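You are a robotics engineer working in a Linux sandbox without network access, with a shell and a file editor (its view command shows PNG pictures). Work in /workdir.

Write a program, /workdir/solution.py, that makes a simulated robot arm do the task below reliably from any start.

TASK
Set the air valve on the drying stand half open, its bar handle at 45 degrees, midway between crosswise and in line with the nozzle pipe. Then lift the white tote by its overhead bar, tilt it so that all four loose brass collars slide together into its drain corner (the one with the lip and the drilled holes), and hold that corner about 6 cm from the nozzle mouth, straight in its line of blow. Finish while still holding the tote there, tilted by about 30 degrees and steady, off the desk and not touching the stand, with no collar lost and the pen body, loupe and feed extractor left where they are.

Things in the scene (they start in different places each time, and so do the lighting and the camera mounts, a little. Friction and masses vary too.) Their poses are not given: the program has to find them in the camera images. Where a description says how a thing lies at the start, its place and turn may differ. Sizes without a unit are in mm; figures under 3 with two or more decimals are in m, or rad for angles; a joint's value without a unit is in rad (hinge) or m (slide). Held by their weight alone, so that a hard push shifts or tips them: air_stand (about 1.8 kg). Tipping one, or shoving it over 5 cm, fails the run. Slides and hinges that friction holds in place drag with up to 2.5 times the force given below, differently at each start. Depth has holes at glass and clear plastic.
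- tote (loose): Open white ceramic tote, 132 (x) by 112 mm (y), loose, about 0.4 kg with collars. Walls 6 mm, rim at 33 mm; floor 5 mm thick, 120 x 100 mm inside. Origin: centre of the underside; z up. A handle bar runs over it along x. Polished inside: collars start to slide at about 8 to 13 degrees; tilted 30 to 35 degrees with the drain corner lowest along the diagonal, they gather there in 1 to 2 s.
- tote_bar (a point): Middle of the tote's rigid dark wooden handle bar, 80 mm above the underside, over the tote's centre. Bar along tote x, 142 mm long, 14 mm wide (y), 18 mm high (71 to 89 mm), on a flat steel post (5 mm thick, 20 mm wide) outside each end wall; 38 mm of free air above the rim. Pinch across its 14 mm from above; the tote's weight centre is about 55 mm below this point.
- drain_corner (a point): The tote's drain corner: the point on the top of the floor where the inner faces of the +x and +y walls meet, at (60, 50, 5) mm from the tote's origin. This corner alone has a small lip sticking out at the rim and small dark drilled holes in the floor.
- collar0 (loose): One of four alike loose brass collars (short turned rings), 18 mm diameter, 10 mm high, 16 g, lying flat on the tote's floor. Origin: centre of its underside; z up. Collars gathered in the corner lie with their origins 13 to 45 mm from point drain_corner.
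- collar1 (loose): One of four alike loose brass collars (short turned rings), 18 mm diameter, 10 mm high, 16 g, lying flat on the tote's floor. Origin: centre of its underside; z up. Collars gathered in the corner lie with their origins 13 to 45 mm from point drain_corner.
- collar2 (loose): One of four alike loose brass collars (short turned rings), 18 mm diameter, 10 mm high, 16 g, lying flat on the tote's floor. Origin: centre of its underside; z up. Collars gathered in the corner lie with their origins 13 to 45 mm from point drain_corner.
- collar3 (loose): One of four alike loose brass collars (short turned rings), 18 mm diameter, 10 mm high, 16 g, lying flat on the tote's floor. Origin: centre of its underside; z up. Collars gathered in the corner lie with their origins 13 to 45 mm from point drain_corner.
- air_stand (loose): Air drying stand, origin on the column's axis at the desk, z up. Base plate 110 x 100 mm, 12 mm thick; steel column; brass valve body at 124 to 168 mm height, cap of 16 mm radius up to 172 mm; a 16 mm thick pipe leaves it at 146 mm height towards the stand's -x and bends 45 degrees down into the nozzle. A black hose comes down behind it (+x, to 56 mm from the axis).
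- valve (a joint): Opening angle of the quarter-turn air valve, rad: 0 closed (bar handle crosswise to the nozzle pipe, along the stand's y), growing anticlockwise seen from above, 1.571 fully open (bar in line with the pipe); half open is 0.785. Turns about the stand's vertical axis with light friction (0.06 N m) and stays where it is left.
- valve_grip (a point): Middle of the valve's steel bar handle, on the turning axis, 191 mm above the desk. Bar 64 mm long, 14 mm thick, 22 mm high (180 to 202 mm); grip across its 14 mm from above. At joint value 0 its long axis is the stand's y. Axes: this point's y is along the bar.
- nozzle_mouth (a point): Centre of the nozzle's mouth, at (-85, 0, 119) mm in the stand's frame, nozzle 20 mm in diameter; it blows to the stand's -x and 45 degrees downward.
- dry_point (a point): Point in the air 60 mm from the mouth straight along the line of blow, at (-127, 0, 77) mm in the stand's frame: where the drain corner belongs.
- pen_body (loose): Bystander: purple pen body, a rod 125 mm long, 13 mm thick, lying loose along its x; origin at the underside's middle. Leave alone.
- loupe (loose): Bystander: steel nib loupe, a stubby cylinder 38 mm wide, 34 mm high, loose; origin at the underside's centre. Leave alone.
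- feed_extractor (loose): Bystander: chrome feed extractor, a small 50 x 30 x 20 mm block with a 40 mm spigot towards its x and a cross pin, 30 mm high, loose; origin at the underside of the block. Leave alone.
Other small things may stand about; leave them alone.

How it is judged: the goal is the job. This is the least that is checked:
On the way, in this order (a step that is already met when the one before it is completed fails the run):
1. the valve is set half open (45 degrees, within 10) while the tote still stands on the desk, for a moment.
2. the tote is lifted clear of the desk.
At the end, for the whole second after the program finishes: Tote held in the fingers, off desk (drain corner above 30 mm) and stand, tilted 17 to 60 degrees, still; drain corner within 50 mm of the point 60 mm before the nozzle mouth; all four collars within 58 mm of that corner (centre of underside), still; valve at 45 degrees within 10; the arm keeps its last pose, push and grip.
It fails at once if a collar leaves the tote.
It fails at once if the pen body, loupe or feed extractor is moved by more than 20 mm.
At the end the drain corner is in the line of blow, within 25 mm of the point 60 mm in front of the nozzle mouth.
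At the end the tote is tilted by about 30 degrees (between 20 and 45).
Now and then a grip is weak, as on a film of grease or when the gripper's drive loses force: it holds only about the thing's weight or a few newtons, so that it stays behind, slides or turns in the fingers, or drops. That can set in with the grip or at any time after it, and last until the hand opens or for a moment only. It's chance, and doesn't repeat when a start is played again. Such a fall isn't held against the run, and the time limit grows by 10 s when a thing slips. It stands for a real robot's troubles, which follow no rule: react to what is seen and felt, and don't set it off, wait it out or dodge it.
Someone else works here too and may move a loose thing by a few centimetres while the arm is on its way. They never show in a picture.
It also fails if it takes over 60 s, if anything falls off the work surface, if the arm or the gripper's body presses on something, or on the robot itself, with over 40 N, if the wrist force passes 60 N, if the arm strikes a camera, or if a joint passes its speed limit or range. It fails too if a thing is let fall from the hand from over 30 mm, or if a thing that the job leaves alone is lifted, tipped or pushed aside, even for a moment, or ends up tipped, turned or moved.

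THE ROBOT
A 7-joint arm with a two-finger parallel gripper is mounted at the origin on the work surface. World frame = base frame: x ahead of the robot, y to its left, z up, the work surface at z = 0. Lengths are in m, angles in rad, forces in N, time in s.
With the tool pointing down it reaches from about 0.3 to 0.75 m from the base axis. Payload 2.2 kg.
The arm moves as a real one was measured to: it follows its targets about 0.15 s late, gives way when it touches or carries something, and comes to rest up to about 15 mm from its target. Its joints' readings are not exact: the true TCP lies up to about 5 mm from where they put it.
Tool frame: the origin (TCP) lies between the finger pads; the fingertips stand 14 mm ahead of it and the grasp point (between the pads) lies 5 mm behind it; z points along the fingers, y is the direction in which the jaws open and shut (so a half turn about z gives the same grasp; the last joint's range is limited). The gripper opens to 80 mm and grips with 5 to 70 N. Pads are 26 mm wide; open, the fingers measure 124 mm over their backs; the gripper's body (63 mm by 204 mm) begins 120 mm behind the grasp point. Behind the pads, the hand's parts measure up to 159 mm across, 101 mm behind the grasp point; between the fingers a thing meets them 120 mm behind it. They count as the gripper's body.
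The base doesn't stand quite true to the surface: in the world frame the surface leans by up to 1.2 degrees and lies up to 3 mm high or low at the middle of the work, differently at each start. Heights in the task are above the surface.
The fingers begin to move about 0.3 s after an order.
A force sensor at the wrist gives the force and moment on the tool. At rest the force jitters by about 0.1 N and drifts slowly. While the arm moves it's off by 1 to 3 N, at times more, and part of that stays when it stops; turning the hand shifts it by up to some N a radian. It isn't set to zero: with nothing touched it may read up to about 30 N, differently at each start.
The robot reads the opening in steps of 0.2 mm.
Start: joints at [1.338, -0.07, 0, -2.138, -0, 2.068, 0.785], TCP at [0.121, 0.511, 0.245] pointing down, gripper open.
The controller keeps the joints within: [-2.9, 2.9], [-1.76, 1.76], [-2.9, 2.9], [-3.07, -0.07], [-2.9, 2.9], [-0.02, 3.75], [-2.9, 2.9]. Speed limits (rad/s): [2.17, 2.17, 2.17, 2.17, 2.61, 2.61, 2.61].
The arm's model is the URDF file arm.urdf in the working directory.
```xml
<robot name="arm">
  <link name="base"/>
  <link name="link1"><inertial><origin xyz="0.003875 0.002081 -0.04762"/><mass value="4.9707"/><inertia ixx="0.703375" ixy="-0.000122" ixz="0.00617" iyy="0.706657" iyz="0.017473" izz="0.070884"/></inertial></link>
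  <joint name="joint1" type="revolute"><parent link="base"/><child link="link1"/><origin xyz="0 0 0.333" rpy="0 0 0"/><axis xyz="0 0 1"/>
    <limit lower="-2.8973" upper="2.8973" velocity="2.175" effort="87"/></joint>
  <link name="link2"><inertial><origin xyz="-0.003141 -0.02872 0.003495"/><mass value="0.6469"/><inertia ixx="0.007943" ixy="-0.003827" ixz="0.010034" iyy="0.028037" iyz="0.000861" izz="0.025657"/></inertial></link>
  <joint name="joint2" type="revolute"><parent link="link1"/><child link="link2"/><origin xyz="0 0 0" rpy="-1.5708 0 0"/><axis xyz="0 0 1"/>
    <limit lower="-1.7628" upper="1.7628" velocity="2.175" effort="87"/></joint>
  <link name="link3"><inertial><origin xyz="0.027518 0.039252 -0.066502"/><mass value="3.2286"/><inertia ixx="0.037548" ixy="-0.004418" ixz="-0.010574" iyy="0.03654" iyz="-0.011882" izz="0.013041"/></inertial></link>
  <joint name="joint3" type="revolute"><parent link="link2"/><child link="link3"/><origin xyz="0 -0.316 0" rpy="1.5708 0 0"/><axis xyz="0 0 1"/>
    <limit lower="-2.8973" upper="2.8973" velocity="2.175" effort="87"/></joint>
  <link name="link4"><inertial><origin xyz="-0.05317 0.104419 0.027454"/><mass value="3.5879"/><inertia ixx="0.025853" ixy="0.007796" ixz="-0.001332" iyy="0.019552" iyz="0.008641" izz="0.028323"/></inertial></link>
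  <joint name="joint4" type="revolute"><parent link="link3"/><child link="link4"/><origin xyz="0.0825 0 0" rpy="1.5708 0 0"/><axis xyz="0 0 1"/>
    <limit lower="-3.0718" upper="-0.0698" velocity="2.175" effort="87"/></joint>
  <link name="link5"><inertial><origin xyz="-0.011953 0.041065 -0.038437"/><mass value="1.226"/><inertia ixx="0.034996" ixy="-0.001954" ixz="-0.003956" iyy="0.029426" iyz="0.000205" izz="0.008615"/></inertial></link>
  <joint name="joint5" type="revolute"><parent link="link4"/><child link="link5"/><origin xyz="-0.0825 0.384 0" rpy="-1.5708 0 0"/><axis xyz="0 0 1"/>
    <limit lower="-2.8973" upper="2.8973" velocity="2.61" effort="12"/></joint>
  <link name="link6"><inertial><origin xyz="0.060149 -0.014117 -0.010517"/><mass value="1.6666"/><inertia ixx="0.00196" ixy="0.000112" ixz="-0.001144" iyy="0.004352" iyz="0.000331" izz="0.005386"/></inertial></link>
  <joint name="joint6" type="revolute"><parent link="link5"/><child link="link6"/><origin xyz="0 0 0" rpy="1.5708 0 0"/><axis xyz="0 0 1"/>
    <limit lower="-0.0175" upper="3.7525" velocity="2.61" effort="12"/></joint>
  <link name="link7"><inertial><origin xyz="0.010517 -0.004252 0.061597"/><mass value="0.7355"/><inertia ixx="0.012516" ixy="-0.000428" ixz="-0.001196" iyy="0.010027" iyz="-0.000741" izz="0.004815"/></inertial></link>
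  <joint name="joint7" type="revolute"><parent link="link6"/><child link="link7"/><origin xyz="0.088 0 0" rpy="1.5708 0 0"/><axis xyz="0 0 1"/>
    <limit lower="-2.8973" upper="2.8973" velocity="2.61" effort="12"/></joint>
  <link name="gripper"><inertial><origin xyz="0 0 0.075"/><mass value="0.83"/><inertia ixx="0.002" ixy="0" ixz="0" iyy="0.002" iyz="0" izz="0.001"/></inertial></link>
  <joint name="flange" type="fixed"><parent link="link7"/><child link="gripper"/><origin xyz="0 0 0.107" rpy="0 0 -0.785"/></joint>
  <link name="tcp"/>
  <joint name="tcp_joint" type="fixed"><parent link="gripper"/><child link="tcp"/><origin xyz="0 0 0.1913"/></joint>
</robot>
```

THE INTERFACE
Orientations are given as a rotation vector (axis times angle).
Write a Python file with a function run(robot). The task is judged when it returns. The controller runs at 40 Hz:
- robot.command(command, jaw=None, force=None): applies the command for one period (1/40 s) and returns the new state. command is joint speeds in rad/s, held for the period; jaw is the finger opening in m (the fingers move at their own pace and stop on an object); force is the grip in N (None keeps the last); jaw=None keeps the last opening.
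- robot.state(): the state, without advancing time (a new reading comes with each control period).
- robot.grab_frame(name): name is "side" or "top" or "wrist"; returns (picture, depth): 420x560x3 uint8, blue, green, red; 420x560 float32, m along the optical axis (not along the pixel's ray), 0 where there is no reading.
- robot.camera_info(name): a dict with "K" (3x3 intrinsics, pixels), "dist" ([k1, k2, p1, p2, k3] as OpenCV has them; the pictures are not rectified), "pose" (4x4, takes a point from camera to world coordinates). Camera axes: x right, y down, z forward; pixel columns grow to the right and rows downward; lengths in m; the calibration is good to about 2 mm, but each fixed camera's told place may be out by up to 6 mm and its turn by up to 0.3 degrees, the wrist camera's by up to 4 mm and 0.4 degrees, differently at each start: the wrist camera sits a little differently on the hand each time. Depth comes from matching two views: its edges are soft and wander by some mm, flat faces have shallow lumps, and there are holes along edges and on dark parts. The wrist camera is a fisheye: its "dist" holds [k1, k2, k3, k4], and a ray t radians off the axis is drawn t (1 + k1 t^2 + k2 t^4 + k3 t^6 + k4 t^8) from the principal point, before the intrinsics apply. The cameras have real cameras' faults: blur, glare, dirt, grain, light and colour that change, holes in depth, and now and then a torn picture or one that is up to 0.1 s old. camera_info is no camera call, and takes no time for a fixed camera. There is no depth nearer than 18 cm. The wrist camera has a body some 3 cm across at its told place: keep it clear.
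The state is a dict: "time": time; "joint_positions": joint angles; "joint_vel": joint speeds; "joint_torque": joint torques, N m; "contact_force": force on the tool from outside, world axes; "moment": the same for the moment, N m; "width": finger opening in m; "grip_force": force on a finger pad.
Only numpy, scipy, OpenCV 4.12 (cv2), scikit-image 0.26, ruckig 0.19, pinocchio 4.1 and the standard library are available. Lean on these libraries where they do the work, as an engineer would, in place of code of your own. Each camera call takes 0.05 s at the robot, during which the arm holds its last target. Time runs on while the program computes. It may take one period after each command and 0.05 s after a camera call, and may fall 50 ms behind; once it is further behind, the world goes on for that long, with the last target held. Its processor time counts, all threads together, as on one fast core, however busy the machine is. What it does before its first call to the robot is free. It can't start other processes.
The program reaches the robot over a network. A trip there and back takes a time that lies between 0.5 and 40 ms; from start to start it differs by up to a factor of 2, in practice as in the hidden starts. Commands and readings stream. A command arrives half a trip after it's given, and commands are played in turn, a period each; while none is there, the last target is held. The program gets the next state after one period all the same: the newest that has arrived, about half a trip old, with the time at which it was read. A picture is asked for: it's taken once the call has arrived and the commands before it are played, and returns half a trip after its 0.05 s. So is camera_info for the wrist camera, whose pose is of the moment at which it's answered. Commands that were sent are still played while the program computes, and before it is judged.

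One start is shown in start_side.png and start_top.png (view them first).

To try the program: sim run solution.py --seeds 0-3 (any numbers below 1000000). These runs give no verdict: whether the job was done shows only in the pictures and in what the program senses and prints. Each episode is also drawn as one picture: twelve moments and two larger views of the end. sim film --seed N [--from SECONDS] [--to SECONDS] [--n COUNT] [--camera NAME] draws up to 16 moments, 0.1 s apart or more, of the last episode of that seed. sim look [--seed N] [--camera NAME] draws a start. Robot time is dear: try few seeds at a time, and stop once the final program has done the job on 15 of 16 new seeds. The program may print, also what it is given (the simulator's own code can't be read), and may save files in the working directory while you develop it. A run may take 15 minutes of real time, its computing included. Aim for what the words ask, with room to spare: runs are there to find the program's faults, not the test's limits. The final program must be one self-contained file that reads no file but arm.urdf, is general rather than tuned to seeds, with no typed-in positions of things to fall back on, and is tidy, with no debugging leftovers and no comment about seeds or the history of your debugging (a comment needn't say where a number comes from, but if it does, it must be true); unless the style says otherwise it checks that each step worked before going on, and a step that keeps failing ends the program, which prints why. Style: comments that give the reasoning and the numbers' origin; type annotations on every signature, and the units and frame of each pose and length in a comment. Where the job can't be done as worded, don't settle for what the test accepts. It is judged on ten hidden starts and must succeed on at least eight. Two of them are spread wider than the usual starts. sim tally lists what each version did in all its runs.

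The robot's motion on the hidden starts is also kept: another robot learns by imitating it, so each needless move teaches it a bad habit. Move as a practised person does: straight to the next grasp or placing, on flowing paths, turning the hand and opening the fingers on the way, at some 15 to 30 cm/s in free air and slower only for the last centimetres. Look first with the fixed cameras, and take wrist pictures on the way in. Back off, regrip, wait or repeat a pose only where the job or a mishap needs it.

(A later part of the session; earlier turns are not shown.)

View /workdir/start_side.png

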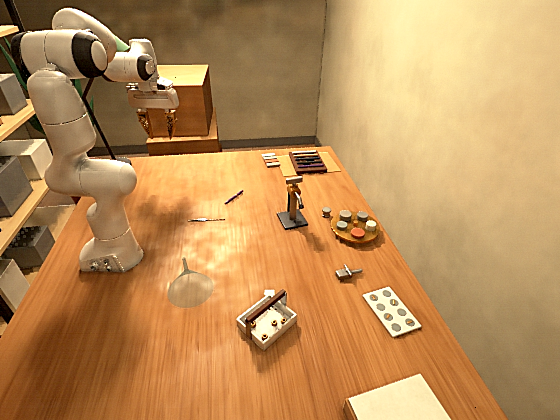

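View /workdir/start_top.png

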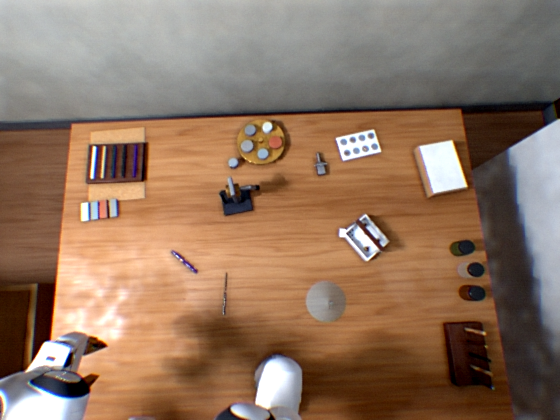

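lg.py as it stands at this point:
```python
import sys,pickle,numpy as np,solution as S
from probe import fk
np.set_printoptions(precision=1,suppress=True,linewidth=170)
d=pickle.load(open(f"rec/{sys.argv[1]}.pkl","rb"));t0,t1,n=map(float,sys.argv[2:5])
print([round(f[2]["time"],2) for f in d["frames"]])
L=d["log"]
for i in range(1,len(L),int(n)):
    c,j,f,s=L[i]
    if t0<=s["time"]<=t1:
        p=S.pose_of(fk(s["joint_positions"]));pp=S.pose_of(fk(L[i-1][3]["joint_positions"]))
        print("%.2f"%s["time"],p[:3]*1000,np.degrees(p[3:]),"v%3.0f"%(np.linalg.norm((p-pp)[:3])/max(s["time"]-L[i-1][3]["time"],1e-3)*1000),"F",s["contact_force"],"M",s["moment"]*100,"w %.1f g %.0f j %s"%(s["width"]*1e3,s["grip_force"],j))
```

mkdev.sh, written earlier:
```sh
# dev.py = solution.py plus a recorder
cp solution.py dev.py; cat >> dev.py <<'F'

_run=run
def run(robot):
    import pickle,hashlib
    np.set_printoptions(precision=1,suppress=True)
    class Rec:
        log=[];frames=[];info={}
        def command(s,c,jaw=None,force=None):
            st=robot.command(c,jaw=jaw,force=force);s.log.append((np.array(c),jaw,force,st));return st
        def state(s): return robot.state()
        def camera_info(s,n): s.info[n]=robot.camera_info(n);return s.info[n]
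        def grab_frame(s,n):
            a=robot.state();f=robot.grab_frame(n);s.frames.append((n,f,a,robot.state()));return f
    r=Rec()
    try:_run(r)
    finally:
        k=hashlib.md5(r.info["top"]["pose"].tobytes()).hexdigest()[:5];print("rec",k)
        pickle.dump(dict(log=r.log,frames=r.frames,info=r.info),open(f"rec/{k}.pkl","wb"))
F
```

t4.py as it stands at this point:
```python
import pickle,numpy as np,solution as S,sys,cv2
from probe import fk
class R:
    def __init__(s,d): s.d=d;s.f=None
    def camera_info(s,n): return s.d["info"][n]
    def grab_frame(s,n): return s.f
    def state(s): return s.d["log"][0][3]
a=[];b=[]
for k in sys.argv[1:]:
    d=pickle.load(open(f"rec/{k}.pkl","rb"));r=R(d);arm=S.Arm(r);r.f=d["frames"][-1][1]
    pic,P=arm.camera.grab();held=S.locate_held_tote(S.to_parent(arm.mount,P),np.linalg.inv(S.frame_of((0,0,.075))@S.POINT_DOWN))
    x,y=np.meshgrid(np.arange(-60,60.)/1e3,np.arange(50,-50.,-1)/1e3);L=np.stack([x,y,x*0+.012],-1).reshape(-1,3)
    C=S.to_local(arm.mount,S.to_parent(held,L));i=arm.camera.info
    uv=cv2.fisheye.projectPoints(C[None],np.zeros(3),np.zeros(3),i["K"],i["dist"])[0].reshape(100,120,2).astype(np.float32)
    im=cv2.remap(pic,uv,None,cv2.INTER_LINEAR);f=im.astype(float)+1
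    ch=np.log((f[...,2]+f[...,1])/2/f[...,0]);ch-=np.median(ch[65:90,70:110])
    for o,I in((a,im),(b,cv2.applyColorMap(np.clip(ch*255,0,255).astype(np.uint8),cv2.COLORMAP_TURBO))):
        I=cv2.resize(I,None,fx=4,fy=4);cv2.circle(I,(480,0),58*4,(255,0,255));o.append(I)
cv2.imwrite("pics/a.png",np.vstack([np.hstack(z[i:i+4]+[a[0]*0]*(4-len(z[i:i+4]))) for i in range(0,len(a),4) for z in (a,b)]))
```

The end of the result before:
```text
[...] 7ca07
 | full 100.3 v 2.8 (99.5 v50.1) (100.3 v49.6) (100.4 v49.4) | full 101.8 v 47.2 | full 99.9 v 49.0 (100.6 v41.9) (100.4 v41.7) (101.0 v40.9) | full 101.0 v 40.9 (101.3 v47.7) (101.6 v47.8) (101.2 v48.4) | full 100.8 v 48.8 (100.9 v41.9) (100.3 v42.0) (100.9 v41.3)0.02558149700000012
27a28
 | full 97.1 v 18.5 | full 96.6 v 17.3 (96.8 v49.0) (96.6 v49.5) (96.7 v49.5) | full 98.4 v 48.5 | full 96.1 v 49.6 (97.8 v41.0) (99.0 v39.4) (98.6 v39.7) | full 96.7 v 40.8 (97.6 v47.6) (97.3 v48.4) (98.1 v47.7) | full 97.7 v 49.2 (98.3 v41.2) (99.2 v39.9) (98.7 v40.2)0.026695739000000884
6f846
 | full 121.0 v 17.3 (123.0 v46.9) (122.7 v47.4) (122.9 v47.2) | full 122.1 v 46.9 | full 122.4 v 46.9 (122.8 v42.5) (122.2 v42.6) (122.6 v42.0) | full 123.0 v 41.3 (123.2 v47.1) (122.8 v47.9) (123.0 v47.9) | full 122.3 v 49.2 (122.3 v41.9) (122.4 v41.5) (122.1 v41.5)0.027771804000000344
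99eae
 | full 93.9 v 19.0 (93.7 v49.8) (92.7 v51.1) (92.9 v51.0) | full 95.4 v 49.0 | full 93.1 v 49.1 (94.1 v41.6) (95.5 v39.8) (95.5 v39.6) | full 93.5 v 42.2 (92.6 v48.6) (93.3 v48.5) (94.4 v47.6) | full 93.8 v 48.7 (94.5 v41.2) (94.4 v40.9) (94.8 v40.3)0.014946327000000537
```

```bash
cd /workdir; sh mkdev.sh; sim run dev.py --seeds 11-14 | grep -v drawn
```

```text
seed 11: ran (14.54 s, 0.07 s of it while the program computed)
  peaks (forces smoothed over 0.04 s; joint_speed as a share of its limit): {'wrist_N': 14.04, 'joint_speed': 0.42}
  printed:
    DBG seen 2.2083 [ 4.6 -2.7 -4.2] [-0.4 -0.   0.7] True
    DBG at 3.4583 [0.6 0.9 0.2]
    DBG gauge 5.025 0.0 46.86118373202062 [-0.6 -1.1 12.2]
    DBG seen 7.9083 [ 0.6 -0.2  1. ] [-0.2  0.  -3.3] True
    DBG at 9.1083 [ 2.7 -1.7  0.3]
    DBG plan 0.027399384087457325 0.0 0.07 0.04
    DBG held 11.6 [-5.8  0.4  1.4] 1.0356601272304424
    DBG foot 0.022 0.014 [-4.8 -1.4]
    DBG held 12.7833 [-3.7  1.   1.4] 0.5876948204610964
    DBG end 3.0176670093629485 31.910962790831626 None
    DBG held 13.225 [-3.   0.9  1.3] 0.5047311016118676
    DBG end 1.907888613238113 32.438425022169945 None
    Done: valve at 47 degrees, tote tilted by 32, drain corner 2 mm from the dry point, as far as the cameras tell.
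    rec 39e71
seed 12: ran (15.72 s, 0.07 s of it while the program computed)
  peaks (forces smoothed over 0.04 s; joint_speed as a share of its limit): {'wrist_N': 11.05, 'joint_speed': 0.43}
  printed:
    DBG seen 2.6 [ -7.  -10.2   2.3] [-0.  0. -6.] True
    DBG at 3.775 [ 2.7  1.7 -1.8]
    DBG gauge 5.4667 0.87499474416313 45.867068449018454 [-2.2 -2.2 10.3]
    DBG seen 8.9083 [-1.1 -1.9  4.3] [-0.1  0.1  1.1] True
    DBG at 10.1083 [ 3.9 -0.8  0.9]
    DBG plan 0.02749232433047228 0.0 0.07 0.04
    DBG held 12.7833 [-2.8 -0.6  2. ] 0.6942770841530859
    DBG foot 0.061 0.016 [-5.7  4.2]
    DBG held 13.9583 [-2.8 -0.4  2. ] 0.6257798141093912
    DBG end 1.603087175384672 31.481964280117914 None
    DBG held 14.4 [-2.3 -0.1  1.9] 1.1200419565437154
    DBG end 1.1945745431581354 31.78529291131917 None
    Done: valve at 46 degrees, tote tilted by 32, drain corner 1 mm from the dry point, as far as the cameras tell.
    rec 7ca07
seed 13: ran (15.47 s, 0.06 s of it while the program computed)
  peaks (forces smoothed over 0.04 s; joint_speed as a share of its limit): {'wrist_N': 16.29, 'joint_speed': 0.39}; upsets: ['air_stand was moved 32 mm at 2.3 s']
  printed:
    DBG seen 2.8667 [-22.8 -38.4  -1. ] [-0.2  0.2  2.2] True
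    DBG seen 3.7083 [0.9 1.3 0.1] [ 0.1 -0.1 -0.4] True
    DBG at 4.9333 [ 1.8 -0.3  2. ]
    DBG gauge 6.375 1.4545187295755442 45.18133242478482 [-0.5 -0.6 14.4]
    DBG seen 9.075 [-7.1 -4.  -0.5] [-0.4  0.   2.4] True
    DBG at 10.3 [3.4 1.1 1.2]
    DBG plan 0.027762631107168603 0.0 0.07 0.04
    DBG held 12.525 [-4.   2.   0.7] 0.8591909569803381
    DBG foot 0.018 0.014 [-5.  -0.5]
    DBG held 13.7167 [-5.5  1.9  0.7] 0.8622942255968313
    DBG end 4.557615625659605 32.30057815077445 None
    DBG held 14.1583 [-4.1  1.9  0.7] 1.2741491020588067
    DBG end 1.4165568529262353 31.86245684968439 None
    Done: valve at 45 degrees, tote tilted by 32, drain corner 1 mm from the dry point, as far as the cameras tell.
    rec 27a28
seed 14: ran (14.04 s, 0.06 s of it while the program computed)
  peaks (forces smoothed over 0.04 s; joint_speed as a share of its limit): {'wrist_N': 10.69, 'joint_speed': 0.4}
  printed:
    DBG seen 2.9333 [ -1.1 -15.6  -0.6] [0.2 0.1 5.6] True
    DBG at 4.1333 [ 1.7  0.2 -1.7]
    DBG gauge 5.5417 0.9125363457124741 45.401208923166344 [-0.1 -0.8  8.7]
    DBG seen 7.925 [-5.3 -9.2  0.3] [ 0.2 -0.1 -0.5] True
    DBG at 9.1 [1.5 0.2 2.8]
    DBG plan 0.027529206928915605 0.0 0.07 0.04
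    DBG held 11.15 [-2.9  0.7  1.7] 0.9320205890382492
    DBG foot 0.012 0.005 [-3.5 -3.8]
    DBG held 12.3 [-1.9 -0.7  1.7] 4.986005679118231
    DBG end 7.195275934155131 30.308450393170755 None
    DBG held 12.7333 [-1.7 -0.4  1.5] 4.719248202500707
    DBG end 6.314347708720309 30.227430495709186 None
    Done: valve at 45 degrees, tote tilted by 30, drain corner 6 mm from the dry point, as far as the cameras tell.
    rec 6f846
4 run
```

```bash
cd /workdir; sed -i 's/pic,P=arm.camera.grab()/pic,_,P=arm.camera.grab()/' t4.py; python t4.py 39e71 7ca07 27a28 6f846; python lg.py 6f846 0 14 3; ls -t pics | head -3
```

View /workdir/pics/a.png

```text
[0.0, 2.85, 5.46, 7.84, 11.07, 12.22, 12.65]
0.20 [120.9 510.  244.4] [ 0.   0.1 76.7] v  0 F [ 3.4  2.5 -1.3] M [-1.7 -1.  -4.6] w 80.4 g 0 j 0.08
0.28 [120.9 510.  244.4] [ 0.   0.1 76.7] v  0 F [ 3.2  2.4 -1.2] M [-0.4 -0.2 -5. ] w 80.4 g 0 j 0.08
0.35 [120.9 510.  244.4] [ 0.   0.1 76.7] v  0 F [ 3.4  2.2 -1.2] M [-1.3 -0.  -3.8] w 80.4 g 0 j 0.08
0.42 [121.3 509.9 244.4] [ 0.   0.1 76.6] v 10 F [ 2.7  2.7 -1.1] M [ 1.4  5.5 -3.4] w 80.4 g 0 j 0.08
0.50 [123.5 508.8 243.8] [ 0.   0.2 76.3] v 50 F [ 1.8  3.6 -1.3] M [ 5.1 14.2 -3.4] w 80.3 g 0 j 0.08
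0.57 [129.6 505.7 242.5] [ 0.   0.3 75.6] v116 F [ 1.7  4.  -1.9] M [12.2 15.2 -4.1] w 80.1 g 0 j 0.08
0.65 [140.1 499.2 241.2] [ 0.1  0.5 74.5] v191 F [ 1.2  4.  -1.3] M [13.  13.3 -3.3] w 79.9 g 0 j 0.08
0.72 [154.7 489.1 240.9] [ 0.2  0.7 73.3] v259 F [ 1.8  4.4 -2.8] M [11.9  8.1 -4.8] w 79.9 g 0 j 0.08
0.80 [171.9 475.8 241.9] [ 0.2  0.7 72. ] v301 F [ 3.2  3.3 -0.9] M [ 6.2 -0.3 -5.4] w 79.9 g 0 j 0.08
0.88 [189.4 460.9 243.6] [ 0.3  0.6 70.7] v308 F [ 3.5  3.9 -1.3] M [ 1.5 -6.8 -5.4] w 79.9 g 0 j 0.08
0.95 [205.7 445.4 245.5] [ 0.3  0.5 69.4] v297 F [ 3.7  3.3 -1.1] M [-1.5 -5.8 -4.5] w 79.9 g 0 j 0.08
1.02 [220.8 430.  247.1] [ 0.3  0.3 68.1] v284 F [ 2.9  2.8 -1.1] M [-1.5 -1.8 -6.1] w 79.9 g 0 j 0.08
1.10 [235.4 414.9 248.2] [ 0.3  0.2 66.9] v279 F [ 3.1  2.4 -0.6] M [-3.9  0.3 -7.1] w 79.9 g 0 j 0.08
1.18 [250.1 400.  249. ] [ 0.3  0.1 65.7] v280 F [ 2.6  2.2 -0.9] M [-1.7  0.7 -5.8] w 79.9 g 0 j 0.08
1.25 [265.2 385.3 249.7] [ 0.3  0.1 64.4] v283 F [ 2.4  3.2 -1.9] M [-2.6  1.6 -6. ] w 79.9 g 0 j 0.08
1.32 [280.6 370.6 250.3] [ 0.2 -0.  63.2] v285 F [ 3.4  2.  -2.5] M [-2.4  1.2 -7.4] w 79.9 g 0 j 0.08
1.40 [296.2 356.  251.1] [ 0.2 -0.1 61.9] v285 F [ 2.2  2.3 -1. ] M [-3.3  0.4 -7.9] w 79.9 g 0 j 0.08
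1.48 [311.7 341.3 251.8] [ 0.1 -0.2 60.7] v284 F [ 3.1  0.9 -1.1] M [-2.2  0.  -6.7] w 79.9 g 0 j 0.08
1.55 [327.  326.7 252.6] [ 0.1 -0.3 59.5] v283 F [ 3.3  3.1 -2. ] M [-0.1 -2.1 -6.7] w 79.9 g 0 j 0.08
1.62 [341.7 311.4 252.8] [ 0.1 -0.3 58.2] v281 F [ 4.4  2.8 -2. ] M [ 1.4 -2.1 -6.5] w 79.9 g 0 j 0.08
1.70 [355.6 295.8 253. ] [ 0.1 -0.4 57. ] v279 F [ 3.4  2.4 -1.7] M [-2.4  1.3 -6.9] w 79.9 g 0 j 0.08
1.77 [369.4 280.2 254.2] [ 0.  -0.5 55.8] v277 F [ 4.   2.7 -1.9] M [-3.8  2.9 -6.1] w 79.9 g 0 j 0.08
1.85 [383.2 264.9 256.6] [-0.  -0.8 54.5] v276 F [ 2.9  1.9 -1.5] M [-4.7  4.4 -7. ] w 79.9 g 0 j 0.08
1.93 [397.1 249.7 259.2] [-0.1 -1.1 53.3] v278 F [ 2.9  2.2 -1.2] M [-4.5  5.1 -7.4] w 79.9 g 0 j 0.08
2.00 [411.5 234.7 261.3] [-0.3 -1.3 52.1] v279 F [ 3.4  2.5 -2.1] M [-5.2  7.1 -7.2] w 79.9 g 0 j 0.08
2.08 [426.2 219.8 262.6] [-0.5 -1.4 50.9] v281 F [ 3.2  3.3 -1.1] M [-4.1  9.  -6.3] w 79.9 g 0 j 0.08
2.15 [441.4 204.9 263.2] [-0.8 -1.4 49.7] v285 F [ 2.8  2.9 -1.4] M [-2.6  9.3 -6.9] w 79.9 g 0 j 0.08
2.23 [457.1 190.  263.6] [-1.1 -1.4 48.6] v290 F [ 2.7  2.8 -0.8] M [-0.9 12.4 -8.5] w 79.9 g 0 j 0.08
2.30 [473.  174.9 264. ] [-1.4 -1.3 47.4] v295 F [ 2.8  3.2 -0.8] M [-0.   9.2 -8. ] w 79.9 g 0 j 0.08
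2.38 [489.2 159.6 264.6] [-1.7 -1.3 46.2] v298 F [ 2.6  3.5 -0.3] M [ 0.6 12.  -7.6] w 79.9 g 0 j 0.08
2.45 [505.2 144.3 265.3] [-2.1 -1.3 45. ] v291 F [ 2.5  2.5 -2.4] M [-3.1  6.9 -7.9] w 79.9 g 0 j 0.08
2.52 [519.7 130.2 265.7] [-2.4 -1.3 43.9] v255 F [ 4.   2.5 -1. ] M [-7.6  2.8 -8.5] w 79.9 g 0 j 0.08
2.60 [531.3 119.2 265.7] [-2.5 -1.2 43. ] v191 F [ 4.1  2.1 -0.5] M [-11.6   0.9  -9.4] w 79.9 g 0 j 0.08
2.67 [539.5 112.4 265.4] [-2.5 -1.  42.4] v118 F [ 4.4  1.7 -1.3] M [-11.2  -1.7 -10.2] w 79.9 g 0 j 0.08
2.75 [544.2 109.8 264.7] [-2.4 -0.8 42. ] v 53 F [ 4.2  1.2 -1. ] M [-7.  -1.1 -8.3] w 79.9 g 0 j 0.08
2.83 [545.9 110.4 262.7] [-2.2 -0.6 41.9] v 41 F [ 3.3  2.3 -0.4] M [-0.7  1.1 -8.1] w 79.9 g 0 j 0.08
2.98 [543.6 113.8 252.1] [-1.6  0.3 42.1] v 83 F [ 2.2  3.  -1.6] M [ 9.6  8.9 -6.4] w 79.9 g 0 j 0.08
3.06 [542.7 113.9 247.2] [-1.4  0.8 42.1] v 56 F [ 2.7  2.6 -2.4] M [ 6.8  6.5 -8.2] w 79.9 g 0 j 0.08
3.13 [542.2 113.4 244. ] [-1.2  1.1 42.1] v 39 F [ 3.5  2.6 -1.4] M [ 6.   1.8 -6.9] w 79.9 g 0 j 0.08
3.21 [541.6 113.  241.5] [-1.   1.3 42.1] v 34 F [ 3.2  2.7 -1.2] M [ 4.7  3.9 -8.6] w 79.9 g 0 j 0.08
3.28 [541.  112.6 238.8] [-0.8  1.5 42.4] v 41 F [ 3.1  2.6 -0.9] M [ 4.4  6.1 -7.3] w 79.9 g 0 j 0.0
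3.36 [541.3 112.5 234.5] [-0.6  1.5 43. ] v 68 F [ 3.   2.5 -0.5] M [ 5.9  4.7 -7.3] w 79.9 g 0 j 0.0
3.43 [542.8 112.5 227.9] [-0.5  1.5 43.7] v102 F [ 3.1  3.2 -0.3] M [ 5.5  2.4 -7. ] w 79.9 g 0 j 0.0
3.51 [545.1 112.4 219.4] [-0.4  1.6 44.6] v123 F [ 3.7  2.5 -1.4] M [ 4.5  1.4 -7.4] w 79.9 g 0 j 0.0
3.58 [547.8 112.2 210.2] [-0.3  1.6 45.5] v126 F [ 3.3  2.9 -1.5] M [ 4.5  1.9 -7.1] w 79.2 g 0 j 0.0
3.66 [550.5 112.1 202. ] [-0.3  1.6 46.3] v110 F [ 2.4  3.2 -2.4] M [ 4.3 -2.7 -6.7] w 73.9 g 0 j 0.0
3.73 [552.7 112.1 195.7] [-0.2  1.6 47. ] v 75 F [ 3.6  2.1 -2.4] M [ 4.6 -2.7 -6. ] w 66.8 g 0 j 0.0
3.81 [554.3 112.2 192.6] [-0.2  1.5 47.4] v 33 F [ 3.8  2.6 -2.2] M [ 3.7 -1.1 -6.7] w 59.3 g 0 j 0.0
3.88 [555.5 112.8 192.3] [-0.3  1.3 47.7] v 19 F [ 2.9  2.7 -1.2] M [ 2.7  4.3 -8.3] w 51.9 g 0 j 0.0
3.96 [557.  113.6 192.8] [-0.3  1.  48. ] v 22 F [ 3.4  2.7 -1.1] M [ 4.2  0.2 -8.2] w 44.3 g 0 j 0.0
4.03 [558.2 114.4 193.2] [-0.4  0.7 48.2] v 18 F [ 3.2  2.4 -1.1] M [ 3.  1. -7.] w 36.8 g 0 j 0.0
4.11 [559.1 115.  193.5] [-0.4  0.5 48.3] v 14 F [ 2.9  2.8 -1.4] M [ 1.6  1.7 -6.9] w 29.4 g 0 j 0.0
4.18 [559.8 115.4 193.7] [-0.4  0.3 48.3] v  9 F [ 2.9  2.5 -1.3] M [ 0.6  4.5 -9.8] w 21.8 g 0 j 0.0
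4.26 [560.2 115.6 193.8] [-0.4  0.2 48.3] v  5 F [ 2.5  3.3 -0.7] M [15.3 20.9 -7.5] w 14.4 g 1 j 0.0
4.33 [560.1 115.7 193.8] [-0.4  0.2 48.3] v  0 F [ 2.7  2.8 -1.7] M [ -2.1  14.6 -16.8] w 11.9 g 40 j 0.0
4.41 [560.1 115.7 193.8] [-0.3  0.1 48.3] v  0 F [ 2.6  2.6 -1.6] M [ -1.7  13.1 -16.7] w 11.9 g 40 j 0.0
4.48 [560.1 115.7 193.8] [-0.3  0.1 48.3] v  0 F [ 2.6  2.6 -1.6] M [ -3.8  12.8 -16. ] w 11.9 g 40 j 0.0
4.56 [560.1 115.7 193.8] [-0.3  0.1 48.3] v  2 F [ 2.7  2.5 -0.6] M [ -9.5   8.1 -17.9] w 11.9 g 40 j 0.0
4.63 [560.  115.8 193.6] [-0.3  0.1 48.5] v  2 F [1.6 2.  3.3] M [-24.3  35.1 -22.4] w 11.9 g 40 j 0.0
4.71 [560.  115.7 193.5] [-0.3  0.1 49.7] v  1 F [1.1 1.7 6.4] M [-35.   57.2 -23.6] w 11.9 g 40 j 0.0
4.78 [560.  115.7 193.4] [-0.2  0.1 52.1] v  1 F [0.5 2.  8.2] M [-36.3  65.2 -23.5] w 11.9 g 40 j 0.0
4.86 [560.  115.6 193.4] [-0.2  0.  55.6] v  1 F [0.5 2.5 9. ] M [-26.9  63.3 -21.5] w 11.9 g 40 j 0.0
4.93 [560.  115.6 193.4] [-0.1  0.  59.7] v  1 F [1.3 2.6 8.9] M [-24.4  55.4 -21.9] w 11.9 g 40 j 0.0
5.01 [560.1 115.6 193.4] [-0.1 -0.  64.2] v  1 F [1.  1.9 9. ] M [-23.   43.  -19.7] w 11.9 g 40 j 0.0
5.08 [560.1 115.5 193.4] [-0.1 -0.1 68.4] v  0 F [2.5 2.2 8. ] M [-20.9  29.7 -18.2] w 11.9 g 40 j 0.0
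5.16 [560.1 115.5 193.4] [-0.  -0.1 72. ] v  0 F [2.6 2.1 7.9] M [-18.   21.5 -15.7] w 11.9 g 40 j 0.0
5.23 [560.1 115.5 193.4] [-0.1 -0.1 74.5] v  0 F [2.3 2.2 7.8] M [-20.2  19.9 -17.4] w 11.9 g 40 j 0.0
5.31 [560.2 115.5 193.4] [-0.1 -0.1 76.2] v  0 F [2.3 2.2 7.4] M [-24.7  15.9 -15.4] w 11.9 g 40 j 0.0
5.38 [560.2 115.5 193.4] [-0.1 -0.1 77.3] v  0 F [2.5 1.7 7.3] M [-22.9  13.  -15.3] w 11.9 g 40 j 0.0
5.46 [560.2 115.5 193.4] [-0.1 -0.1 78.1] v  0 F [2.6 1.9 7.3] M [-24.3  12.9 -17.2] w 11.9 g 40 j 0.0
5.62 [560.2 115.5 193.4] [-0.1 -0.1 78.6] v  0 F [2.7 1.9 7.1] M [-25.9  10.9 -16.6] w 11.9 g 40 j 0.08
5.69 [560.2 115.5 193.4] [-0.1 -0.1 78.7] v  0 F [2.6 1.9 7.1] M [-26.1  11.6 -15.9] w 11.9 g 40 j 0.08
5.77 [560.2 115.5 193.4] [-0.1 -0.1 78.7] v  0 F [2.7 2.1 7.2] M [-22.2  12.9 -16.9] w 11.9 g 40 j 0.08
5.84 [560.2 115.5 193.4] [-0.1 -0.1 78.7] v  0 F [2.6 2.  7. ] M [-23.   12.5 -16. ] w 11.9 g 40 j 0.08
5.92 [560.1 115.5 193.3] [-0.  -0.1 78.6] v  3 F [3.9 2.3 0.9] M [ -4.1 -21.8  -3.8] w 14.2 g 1 j 0.08
5.99 [558.3 115.5 191. ] [ 0.2 -0.1 78.6] v 52 F [ 2.7  2.3 -1.5] M [-3.6  2.5 -5.6] w 20.4 g 0 j 0.08
6.07 [557.  115.4 189.4] [ 0.4 -0.1 78.5] v  7 F [ 2.9  2.4 -2.6] M [-6.4 10.4 -4. ] w 27.5 g 0 j 0.08
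6.14 [558.6 115.7 191.1] [ 0.2 -0.2 78.5] v 53 F [ 2.6  2.3 -3.1] M [-5.8  8.9 -4.5] w 34.9 g 0 j 0.08
6.22 [563.2 116.6 197.2] [-0.4 -0.5 78.5] v126 F [ 3.9  2.5 -2.9] M [-5.8 -1.  -4.5] w 42.6 g 0 j 0.08
6.29 [567.4 117.5 208. ] [-1.1 -0.7 78.5] v169 F [ 3.2  3.  -3. ] M [-4.2 -2.7 -3.9] w 50.0 g 0 j 0.08
6.37 [569.1 117.8 221.9] [-1.4 -0.9 78.4] v193 F [ 2.6  2.7 -1.7] M [-2.8 -0.9 -3.5] w 57.4 g 0 j 0.08
6.44 [568.9 117.1 235.8] [-1.6 -1.  78.3] v177 F [3.7 3.3 0.3] M [ 4.6  2.3 -2.8] w 65.0 g 0 j 0.08
6.52 [567.8 114.2 246.4] [-1.6 -1.  77.9] v132 F [ 3.6  4.  -0.1] M [12.   5.4 -3.2] w 72.5 g 0 j 0.08
6.59 [566.8 107.  251.7] [-1.5 -1.  77.1] v128 F [ 2.1  3.8 -0.3] M [13.3 15.5 -1.5] w 78.2 g 0 j 0.08
6.67 [567.3  94.2 252.7] [-1.3 -0.9 75.7] v198 F [3.4 5.1 0.3] M [16.2 12.  -6. ] w 79.6 g 0 j 0.08
6.74 [569.   75.7 251.9] [-1.2 -0.8 73.8] v270 F [ 3.7  4.5 -1.1] M [11.2  3.  -3.4] w 79.9 g 0 j 0.08
6.82 [570.6  53.2 250.7] [-1.1 -0.7 71.6] v311 F [ 2.9  2.3 -3.1] M [ 2.5  3.2 -5.4] w 79.9 g 0 j 0.08
6.89 [571.8  29.6 250.2] [-1.  -0.7 69.1] v314 F [ 3.1  2.  -2.9] M [-7.2  2.8 -6.7] w 79.9 g 0 j 0.08
6.97 [572.5   6.9 250.1] [-1.  -0.6 66.6] v297 F [ 3.   3.3 -1.6] M [-8.3  3.7 -7.8] w 79.9 g 0 j 0.08
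7.04 [572.3 -14.4 250.2] [-1.  -0.6 64.1] v279 F [ 3.4  3.  -1.6] M [-7.   0.6 -6. ] w 79.9 g 0 j 0.08
7.12 [571.5 -34.9 250.2] [-1.  -0.6 61.6] v271 F [ 3.3  2.5 -1.4] M [-3.5  5.2 -7.1] w 79.9 g 0 j 0.08
7.19 [570.  -55.1 250.3] [-1.  -0.6 59. ] v271 F [ 3.8  1.7 -1.3] M [-2.6  6.2 -6.7] w 79.9 g 0 j 0.08
7.27 [568.1 -75.5 249.8] [-1.  -0.6 56.5] v273 F [ 2.8  1.4 -1.1] M [-1.3  6.1 -8.3] w 79.9 g 0 j 0.08
7.34 [565.6 -95.7 246.7] [-0.8 -0.5 54. ] v277 F [2.  3.4 0.7] M [-0.9  8.9 -8.1] w 79.9 g 0 j 0.08
7.42 [ 564.  -115.6  239.1] [-0.5 -0.4 51.5] v290 F [2.8 2.2 0.3] M [-4.2  8.  -9.4] w 79.9 g 0 j 0.08
7.49 [ 564.1 -134.4  226.4] [-0.3 -0.3 49.1] v309 F [2.8 1.6 0.7] M [-7.4  7.7 -8.6] w 79.9 g 0 j 0.08
7.57 [ 565.1 -150.7  209.7] [-0.2 -0.2 47.1] v310 F [ 2.7  1.6 -1.1] M [-14.7   5.8  -9.8] w 79.9 g 0 j 0.08
7.64 [ 566.8 -162.8  191. ] [ 0.1 -0.1 45.5] v289 F [ 2.   2.8 -0.8] M [-20.4   5.   -8.7] w 79.9 g 0 j 0.08
7.72 [ 568.7 -169.9  172.5] [ 0.3 -0.  44.4] v256 F [ 3.3  1.2 -2.1] M [-20.3   1.1  -9. ] w 79.9 g 0 j 0.08
7.79 [ 570.5 -172.   155.2] [ 0.4  0.1 43.8] v223 F [ 2.3  1.5 -1.6] M [-13.2  -0.1 -10.3] w 79.9 g 0 j 0.08
7.95 [ 573.2 -169.   129.1] [ 0.5  0.1 43.5] v149 F [ 3.5  3.  -3.2] M [ 1.7  1.9 -7.2] w 79.9 g 0 j 0.08
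8.03 [ 574.  -168.3  124.4] [ 0.4  0.1 43.4] v 40 F [ 3.3  3.4 -2.5] M [ 4.2  4.8 -8.1] w 79.9 g 0 j 0.08
8.10 [ 574.9 -168.7  124. ] [ 0.2  0.  43.3] v 16 F [ 3.5  2.9 -0.9] M [ 2.  -0.4 -9. ] w 79.9 g 0 j 0.08
8.18 [ 575.9 -169.5  124.3] [ 0.  -0.1 43.1] v 14 F [ 3.3  2.9 -1.1] M [-2.8  1.5 -7.4] w 79.9 g 0 j 0.08
8.25 [ 576.3 -169.7  123.7] [-0.1 -0.2 42.9] v 15 F [ 3.2  2.5 -1. ] M [-4.3  3.5 -7.4] w 79.9 g 0 j 0.0
8.32 [ 576.5 -169.   120.8] [-0.2 -0.3 42.8] v 53 F [ 2.8  2.6 -0. ] M [-0.9  5.4 -7.8] w 79.9 g 0 j 0.0
8.40 [ 577.  -167.6  114.9] [-0.2 -0.3 42.6] v 96 F [ 2.6  2.4 -0.4] M [ 0.2  7.9 -8. ] w 79.9 g 0 j 0.0
8.47 [ 578.2 -166.1  106.3] [-0.2 -0.2 42.5] v124 F [ 2.7  2.8 -0.7] M [ 2.2  6.8 -8.4] w 79.9 g 0 j 0.0
8.55 [ 579.7 -164.9   96.6] [-0.2 -0.2 42.4] v134 F [ 3.4  2.2 -2. ] M [ 1.1  2.3 -7.7] w 79.2 g 0 j 0.0
8.62 [ 581.  -164.    87.3] [-0.2 -0.2 42.4] v119 F [ 3.1  2.3 -2.3] M [ 1.5  4.3 -7.8] w 73.9 g 0 j 0.0
8.70 [ 582.1 -163.6   80.2] [-0.2 -0.2 42.3] v 82 F [ 3.3  2.6 -1.8] M [ 1.8  5.9 -7.3] w 66.8 g 0 j 0.0
8.78 [ 583.4 -163.7   76.7] [-0.3 -0.2 42.2] v 36 F [ 3.2  2.6 -2.3] M [ 2.1  7.4 -7.9] w 59.3 g 0 j 0.0
8.85 [ 584.9 -164.2   76.3] [-0.4 -0.3 42. ] v 23 F [ 2.8  2.6 -2. ] M [ 1.2  9.  -8.3] w 51.9 g 0 j 0.0
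8.93 [ 586.7 -164.7   77.8] [-0.6 -0.4 41.9] v 36 F [ 3.1  2.5 -1.5] M [-0.4  4.6 -7. ] w 44.3 g 0 j 0.0
9.00 [ 588.5 -165.2   79.3] [-0.8 -0.5 41.8] v 27 F [ 3.3  2.4 -1.4] M [-0.7  3.5 -7.7] w 36.8 g 0 j 0.0
9.07 [ 589.5 -165.5   80.1] [-0.9 -0.5 41.6] v 12 F [ 3.2  2.8 -1.3] M [ 0.9  4.4 -8.4] w 29.4 g 0 j 0.0
9.15 [ 589.8 -165.6   80.2] [-0.9 -0.6 41.5] v  3 F [ 3.2  2.5 -1.4] M [ 0.3  4.2 -7.9] w 21.8 g 0 j 0.0
9.22 [ 589.7 -165.6   79.7] [-0.8 -0.5 41.5] v  9 F [ 3.2  2.5 -1.2] M [ 1.1  7.9 -7.3] w 14.4 g 0 j 0.0
9.30 [ 589.9 -165.6   79.5] [-0.9 -0.5 41.4] v  2 F [ 2.6  2.7 -0.1] M [11.6 20.  -6.1] w 11.4 g 65 j 0.0
9.38 [ 589.9 -165.6   79.5] [-0.9 -0.5 41.4] v  0 F [ 2.5  2.6 -0.3] M [ 6.4 22.3 -6.4] w 11.4 g 65 j 0.0
9.45 [ 589.9 -165.6   79.5] [-0.9 -0.5 41.4] v  0 F [ 2.4  2.7 -0.1] M [ 8.2 23.8 -5.2] w 11.4 g 65 j 0.0
9.53 [ 590.  -165.6   79.6] [-0.9 -0.5 41.4] v  2 F [ 2.4  2.7 -1.3] M [ 8.  27.1 -7.1] w 11.4 g 65 j 0.0
9.60 [ 590.2 -165.7   79.8] [-0.9 -0.6 41.4] v  6 F [ 2.4  2.7 -5. ] M [ 3.5 16.4 -7.5] w 11.4 g 65 j 0.0
9.68 [ 591.9 -166.1   81.2] [-1.  -0.7 41.4] v 48 F [ 2.8  2.9 -5.8] M [ 4.  27.6 -8.7] w 11.4 g 65 j 0.0
9.75 [ 595.8 -167.1   85.9] [-1.3 -0.9 41.4] v 99 F [ 2.9  2.8 -6.7] M [-0.1 13.2 -7.7] w 11.4 g 65 j 0.0
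9.82 [ 599.6 -167.9   95.2] [-1.5 -1.  41.4] v152 F [ 4.1  2.4 -6.5] M [-0.3  7.4 -7.4] w 11.4 g 65 j 0.0
9.90 [ 602.2 -168.   108.5] [-1.6 -1.2 41.4] v193 F [ 2.8  2.3 -6.4] M [-8.   5.4 -7.8] w 11.4 g 65 j 0.0
9.97 [ 603.5 -166.6  123.2] [-1.6 -1.3 41.5] v196 F [ 3.4  1.8 -4.3] M [-13.4   8.4  -9.4] w 11.4 g 65 j 0.0
10.05 [ 604.  -163.1  135.8] [-1.6 -1.3 42. ] v162 F [ 3.3  1.3 -3.9] M [-10.   13.6  -9.5] w 11.4 g 65 j 0.0
10.12 [ 604.5 -157.7  144. ] [-1.9 -0.8 43.2] v118 F [ 2.9  0.5 -3.1] M [-8.3 17.6 -9.8] w 11.4 g 65 j 0.0
10.20 [ 606.1 -150.5  147.3] [-2.5  0.1 44.9] v111 F [ 2.4  2.3 -4.5] M [-2.  20.2 -9.3] w 11.4 g 65 j 0.0
10.28 [ 608.7 -141.5  147.8] [-3.3  1.4 47.1] v132 F [ 2.8  2.9 -4.8] M [ 7.9 17.8 -7.8] w 11.4 g 65 j 0.0
10.35 [ 611.5 -131.6  148.3] [-4.3  2.8 49.5] v138 F [ 2.9  2.5 -5.4] M [30.3 10.5 -5.2] w 11.4 g 65 j 0.0
10.43 [ 614.7 -122.4  149.5] [-5.3  4.4 51.9] v126 F [ 3.2  2.4 -5.1] M [46.2 11.3 -6.1] w 11.4 g 65 j 0.0
10.50 [ 618.1 -114.6  151.2] [-6.3  6.  54.4] v110 F [ 2.8  2.4 -4.7] M [53.1 11.  -5.5] w 11.4 g 65 j 0.0
10.57 [ 621.4 -108.1  153.2] [-7.4  7.7 56.9] v 97 F [ 4.3  2.8 -4.3] M [58.5  9.2 -5.5] w 11.4 g 65 j 0.0
10.65 [ 624.5 -102.3  155.1] [-8.3  9.4 59.4] v 90 F [ 3.3  2.7 -4.6] M [64.1 12.3 -5.5] w 11.4 g 65 j 0.0
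10.72 [627.5 -96.5 156.9] [-9.3 11.2 61.8] v 92 F [ 3.6  2.5 -5.6] M [73.  23.1 -7.4] w 11.4 g 65 j 0.0
10.80 [631.6 -90.5 159.3] [-10.3  12.9  64.3] v107 F [ 3.9  2.  -4.8] M [82.2 24.8 -7. ] w 11.4 g 65 j 0.0
10.88 [636.7 -84.2 162. ] [-11.5  14.5  66.8] v116 F [ 3.6  3.  -4.6] M [89.8 26.  -6.7] w 11.4 g 65 j 0.0
10.95 [642.1 -77.7 164.2] [-12.8  16.1  69.3] v115 F [ 3.7  2.8 -4. ] M [97.6 30.  -5.6] w 11.4 g 65 j 0.0
11.03 [647.2 -71.2 165.5] [-14.   17.6  71.8] v111 F [ 4.1  3.1 -4. ] M [115.   36.4  -4.9] w 11.4 g 65 j 0.0
11.18 [656.8 -58.3 166.9] [-16.4  20.6  76.7] v105 F [ 3.6  2.5 -4. ] M [127.3  52.7  -0.3] w 11.4 g 65 j 0.0
11.25 [659.9 -53.5 167.1] [-17.2  21.7  78.3] v 60 F [ 3.6  3.7 -4.9] M [148.8  57.3   5.5] w 11.4 g 65 j 0.0
11.32 [662.1 -51.7 167.5] [-17.7  22.4  79.6] v 37 F [ 3.1  2.5 -4.3] M [135.2  74.   -4.8] w 11.4 g 65 j 0.0
11.40 [664.9 -51.  168.4] [-18.3  23.2  80.8] v 40 F [ 3.6  2.1 -4.2] M [123.9  66.5  -3.9] w 11.4 g 65 j 0.0
11.47 [666.5 -49.  169.2] [-18.8  23.8  81.8] v 38 F [ 3.8  1.4 -5.1] M [122.2  66.5  -1. ] w 11.4 g 65 j 0.0
11.55 [665.7 -44.8 169.6] [-19.2  24.1  82.5] v 69 F [ 3.4  1.3 -4.8] M [124.6  70.2  -1.6] w 11.4 g 65 j 0.0
11.62 [662.9 -38.6 170.1] [-19.3  24.3  82.9] v101 F [ 4.2  2.2 -4.8] M [126.2  78.4  -6. ] w 11.4 g 65 j 0.0
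11.70 [659.2 -30.8 170.8] [-19.4  24.4  83.3] v122 F [ 4.   2.5 -4.7] M [132.   81.7  -4.6] w 11.4 g 65 j 0.0
11.78 [655.  -22.6 171.5] [-19.6  24.3  83.6] v120 F [ 3.3  2.2 -5. ] M [140.9  86.4  -1.5] w 11.4 g 65 j 0.0
11.85 [651.1 -15.9 172.2] [-19.7  24.2  83.9] v 93 F [ 3.3  3.4 -5.2] M [149.   88.9   0.3] w 11.4 g 65 j 0.0
11.93 [647.9 -12.3 173. ] [-19.7  24.2  84. ] v 52 F [ 3.1  3.7 -5. ] M [150.4  92.3   0.5] w 11.4 g 65 j 0.0
12.00 [645.7 -11.7 173.8] [-19.8  24.2  84. ] v 28 F [ 3.1  2.8 -4.6] M [144.1  89.1  -0.8] w 11.4 g 65 j 0.0
12.07 [644.3 -12.4 174.8] [-19.8  24.3  84. ] v 23 F [ 3.1  2.1 -4.8] M [133.4  87.8  -5.1] w 11.4 g 65 j 0.0
12.15 [643.2 -12.8 175.8] [-19.9  24.4  84. ] v 20 F [ 3.2  2.3 -4.6] M [129.5  88.6  -6.9] w 11.4 g 65 j 0.0
12.22 [642.2 -13.2 176.8] [-20.1  24.5  84. ] v 18 F [ 3.4  2.7 -5. ] M [133.8  88.2  -4.7] w 11.4 g 65 j 0.0
12.38 [641.  -13.8 178.3] [-20.2  24.6  83.9] v 10 F [ 3.2  2.5 -4.6] M [133.6  87.8  -5.6] w 11.4 g 65 j 0.0
12.45 [640.6 -14.  178.6] [-20.3  24.6  83.9] v  5 F [ 3.3  2.3 -4.5] M [134.3  88.9  -5.1] w 11.4 g 65 j 0.0
12.53 [640.5 -14.1 178.7] [-20.3  24.6  83.9] v  2 F [ 3.5  2.4 -4.7] M [133.9  89.   -4.8] w 11.4 g 65 j 0.0
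12.60 [640.5 -14.2 178.7] [-20.3  24.6  83.9] v  1 F [ 3.5  2.4 -4.7] M [135.7  88.9  -4.6] w 11.4 g 65 j 0.0
a.png
film_28_14.png
film_28_13.png
```

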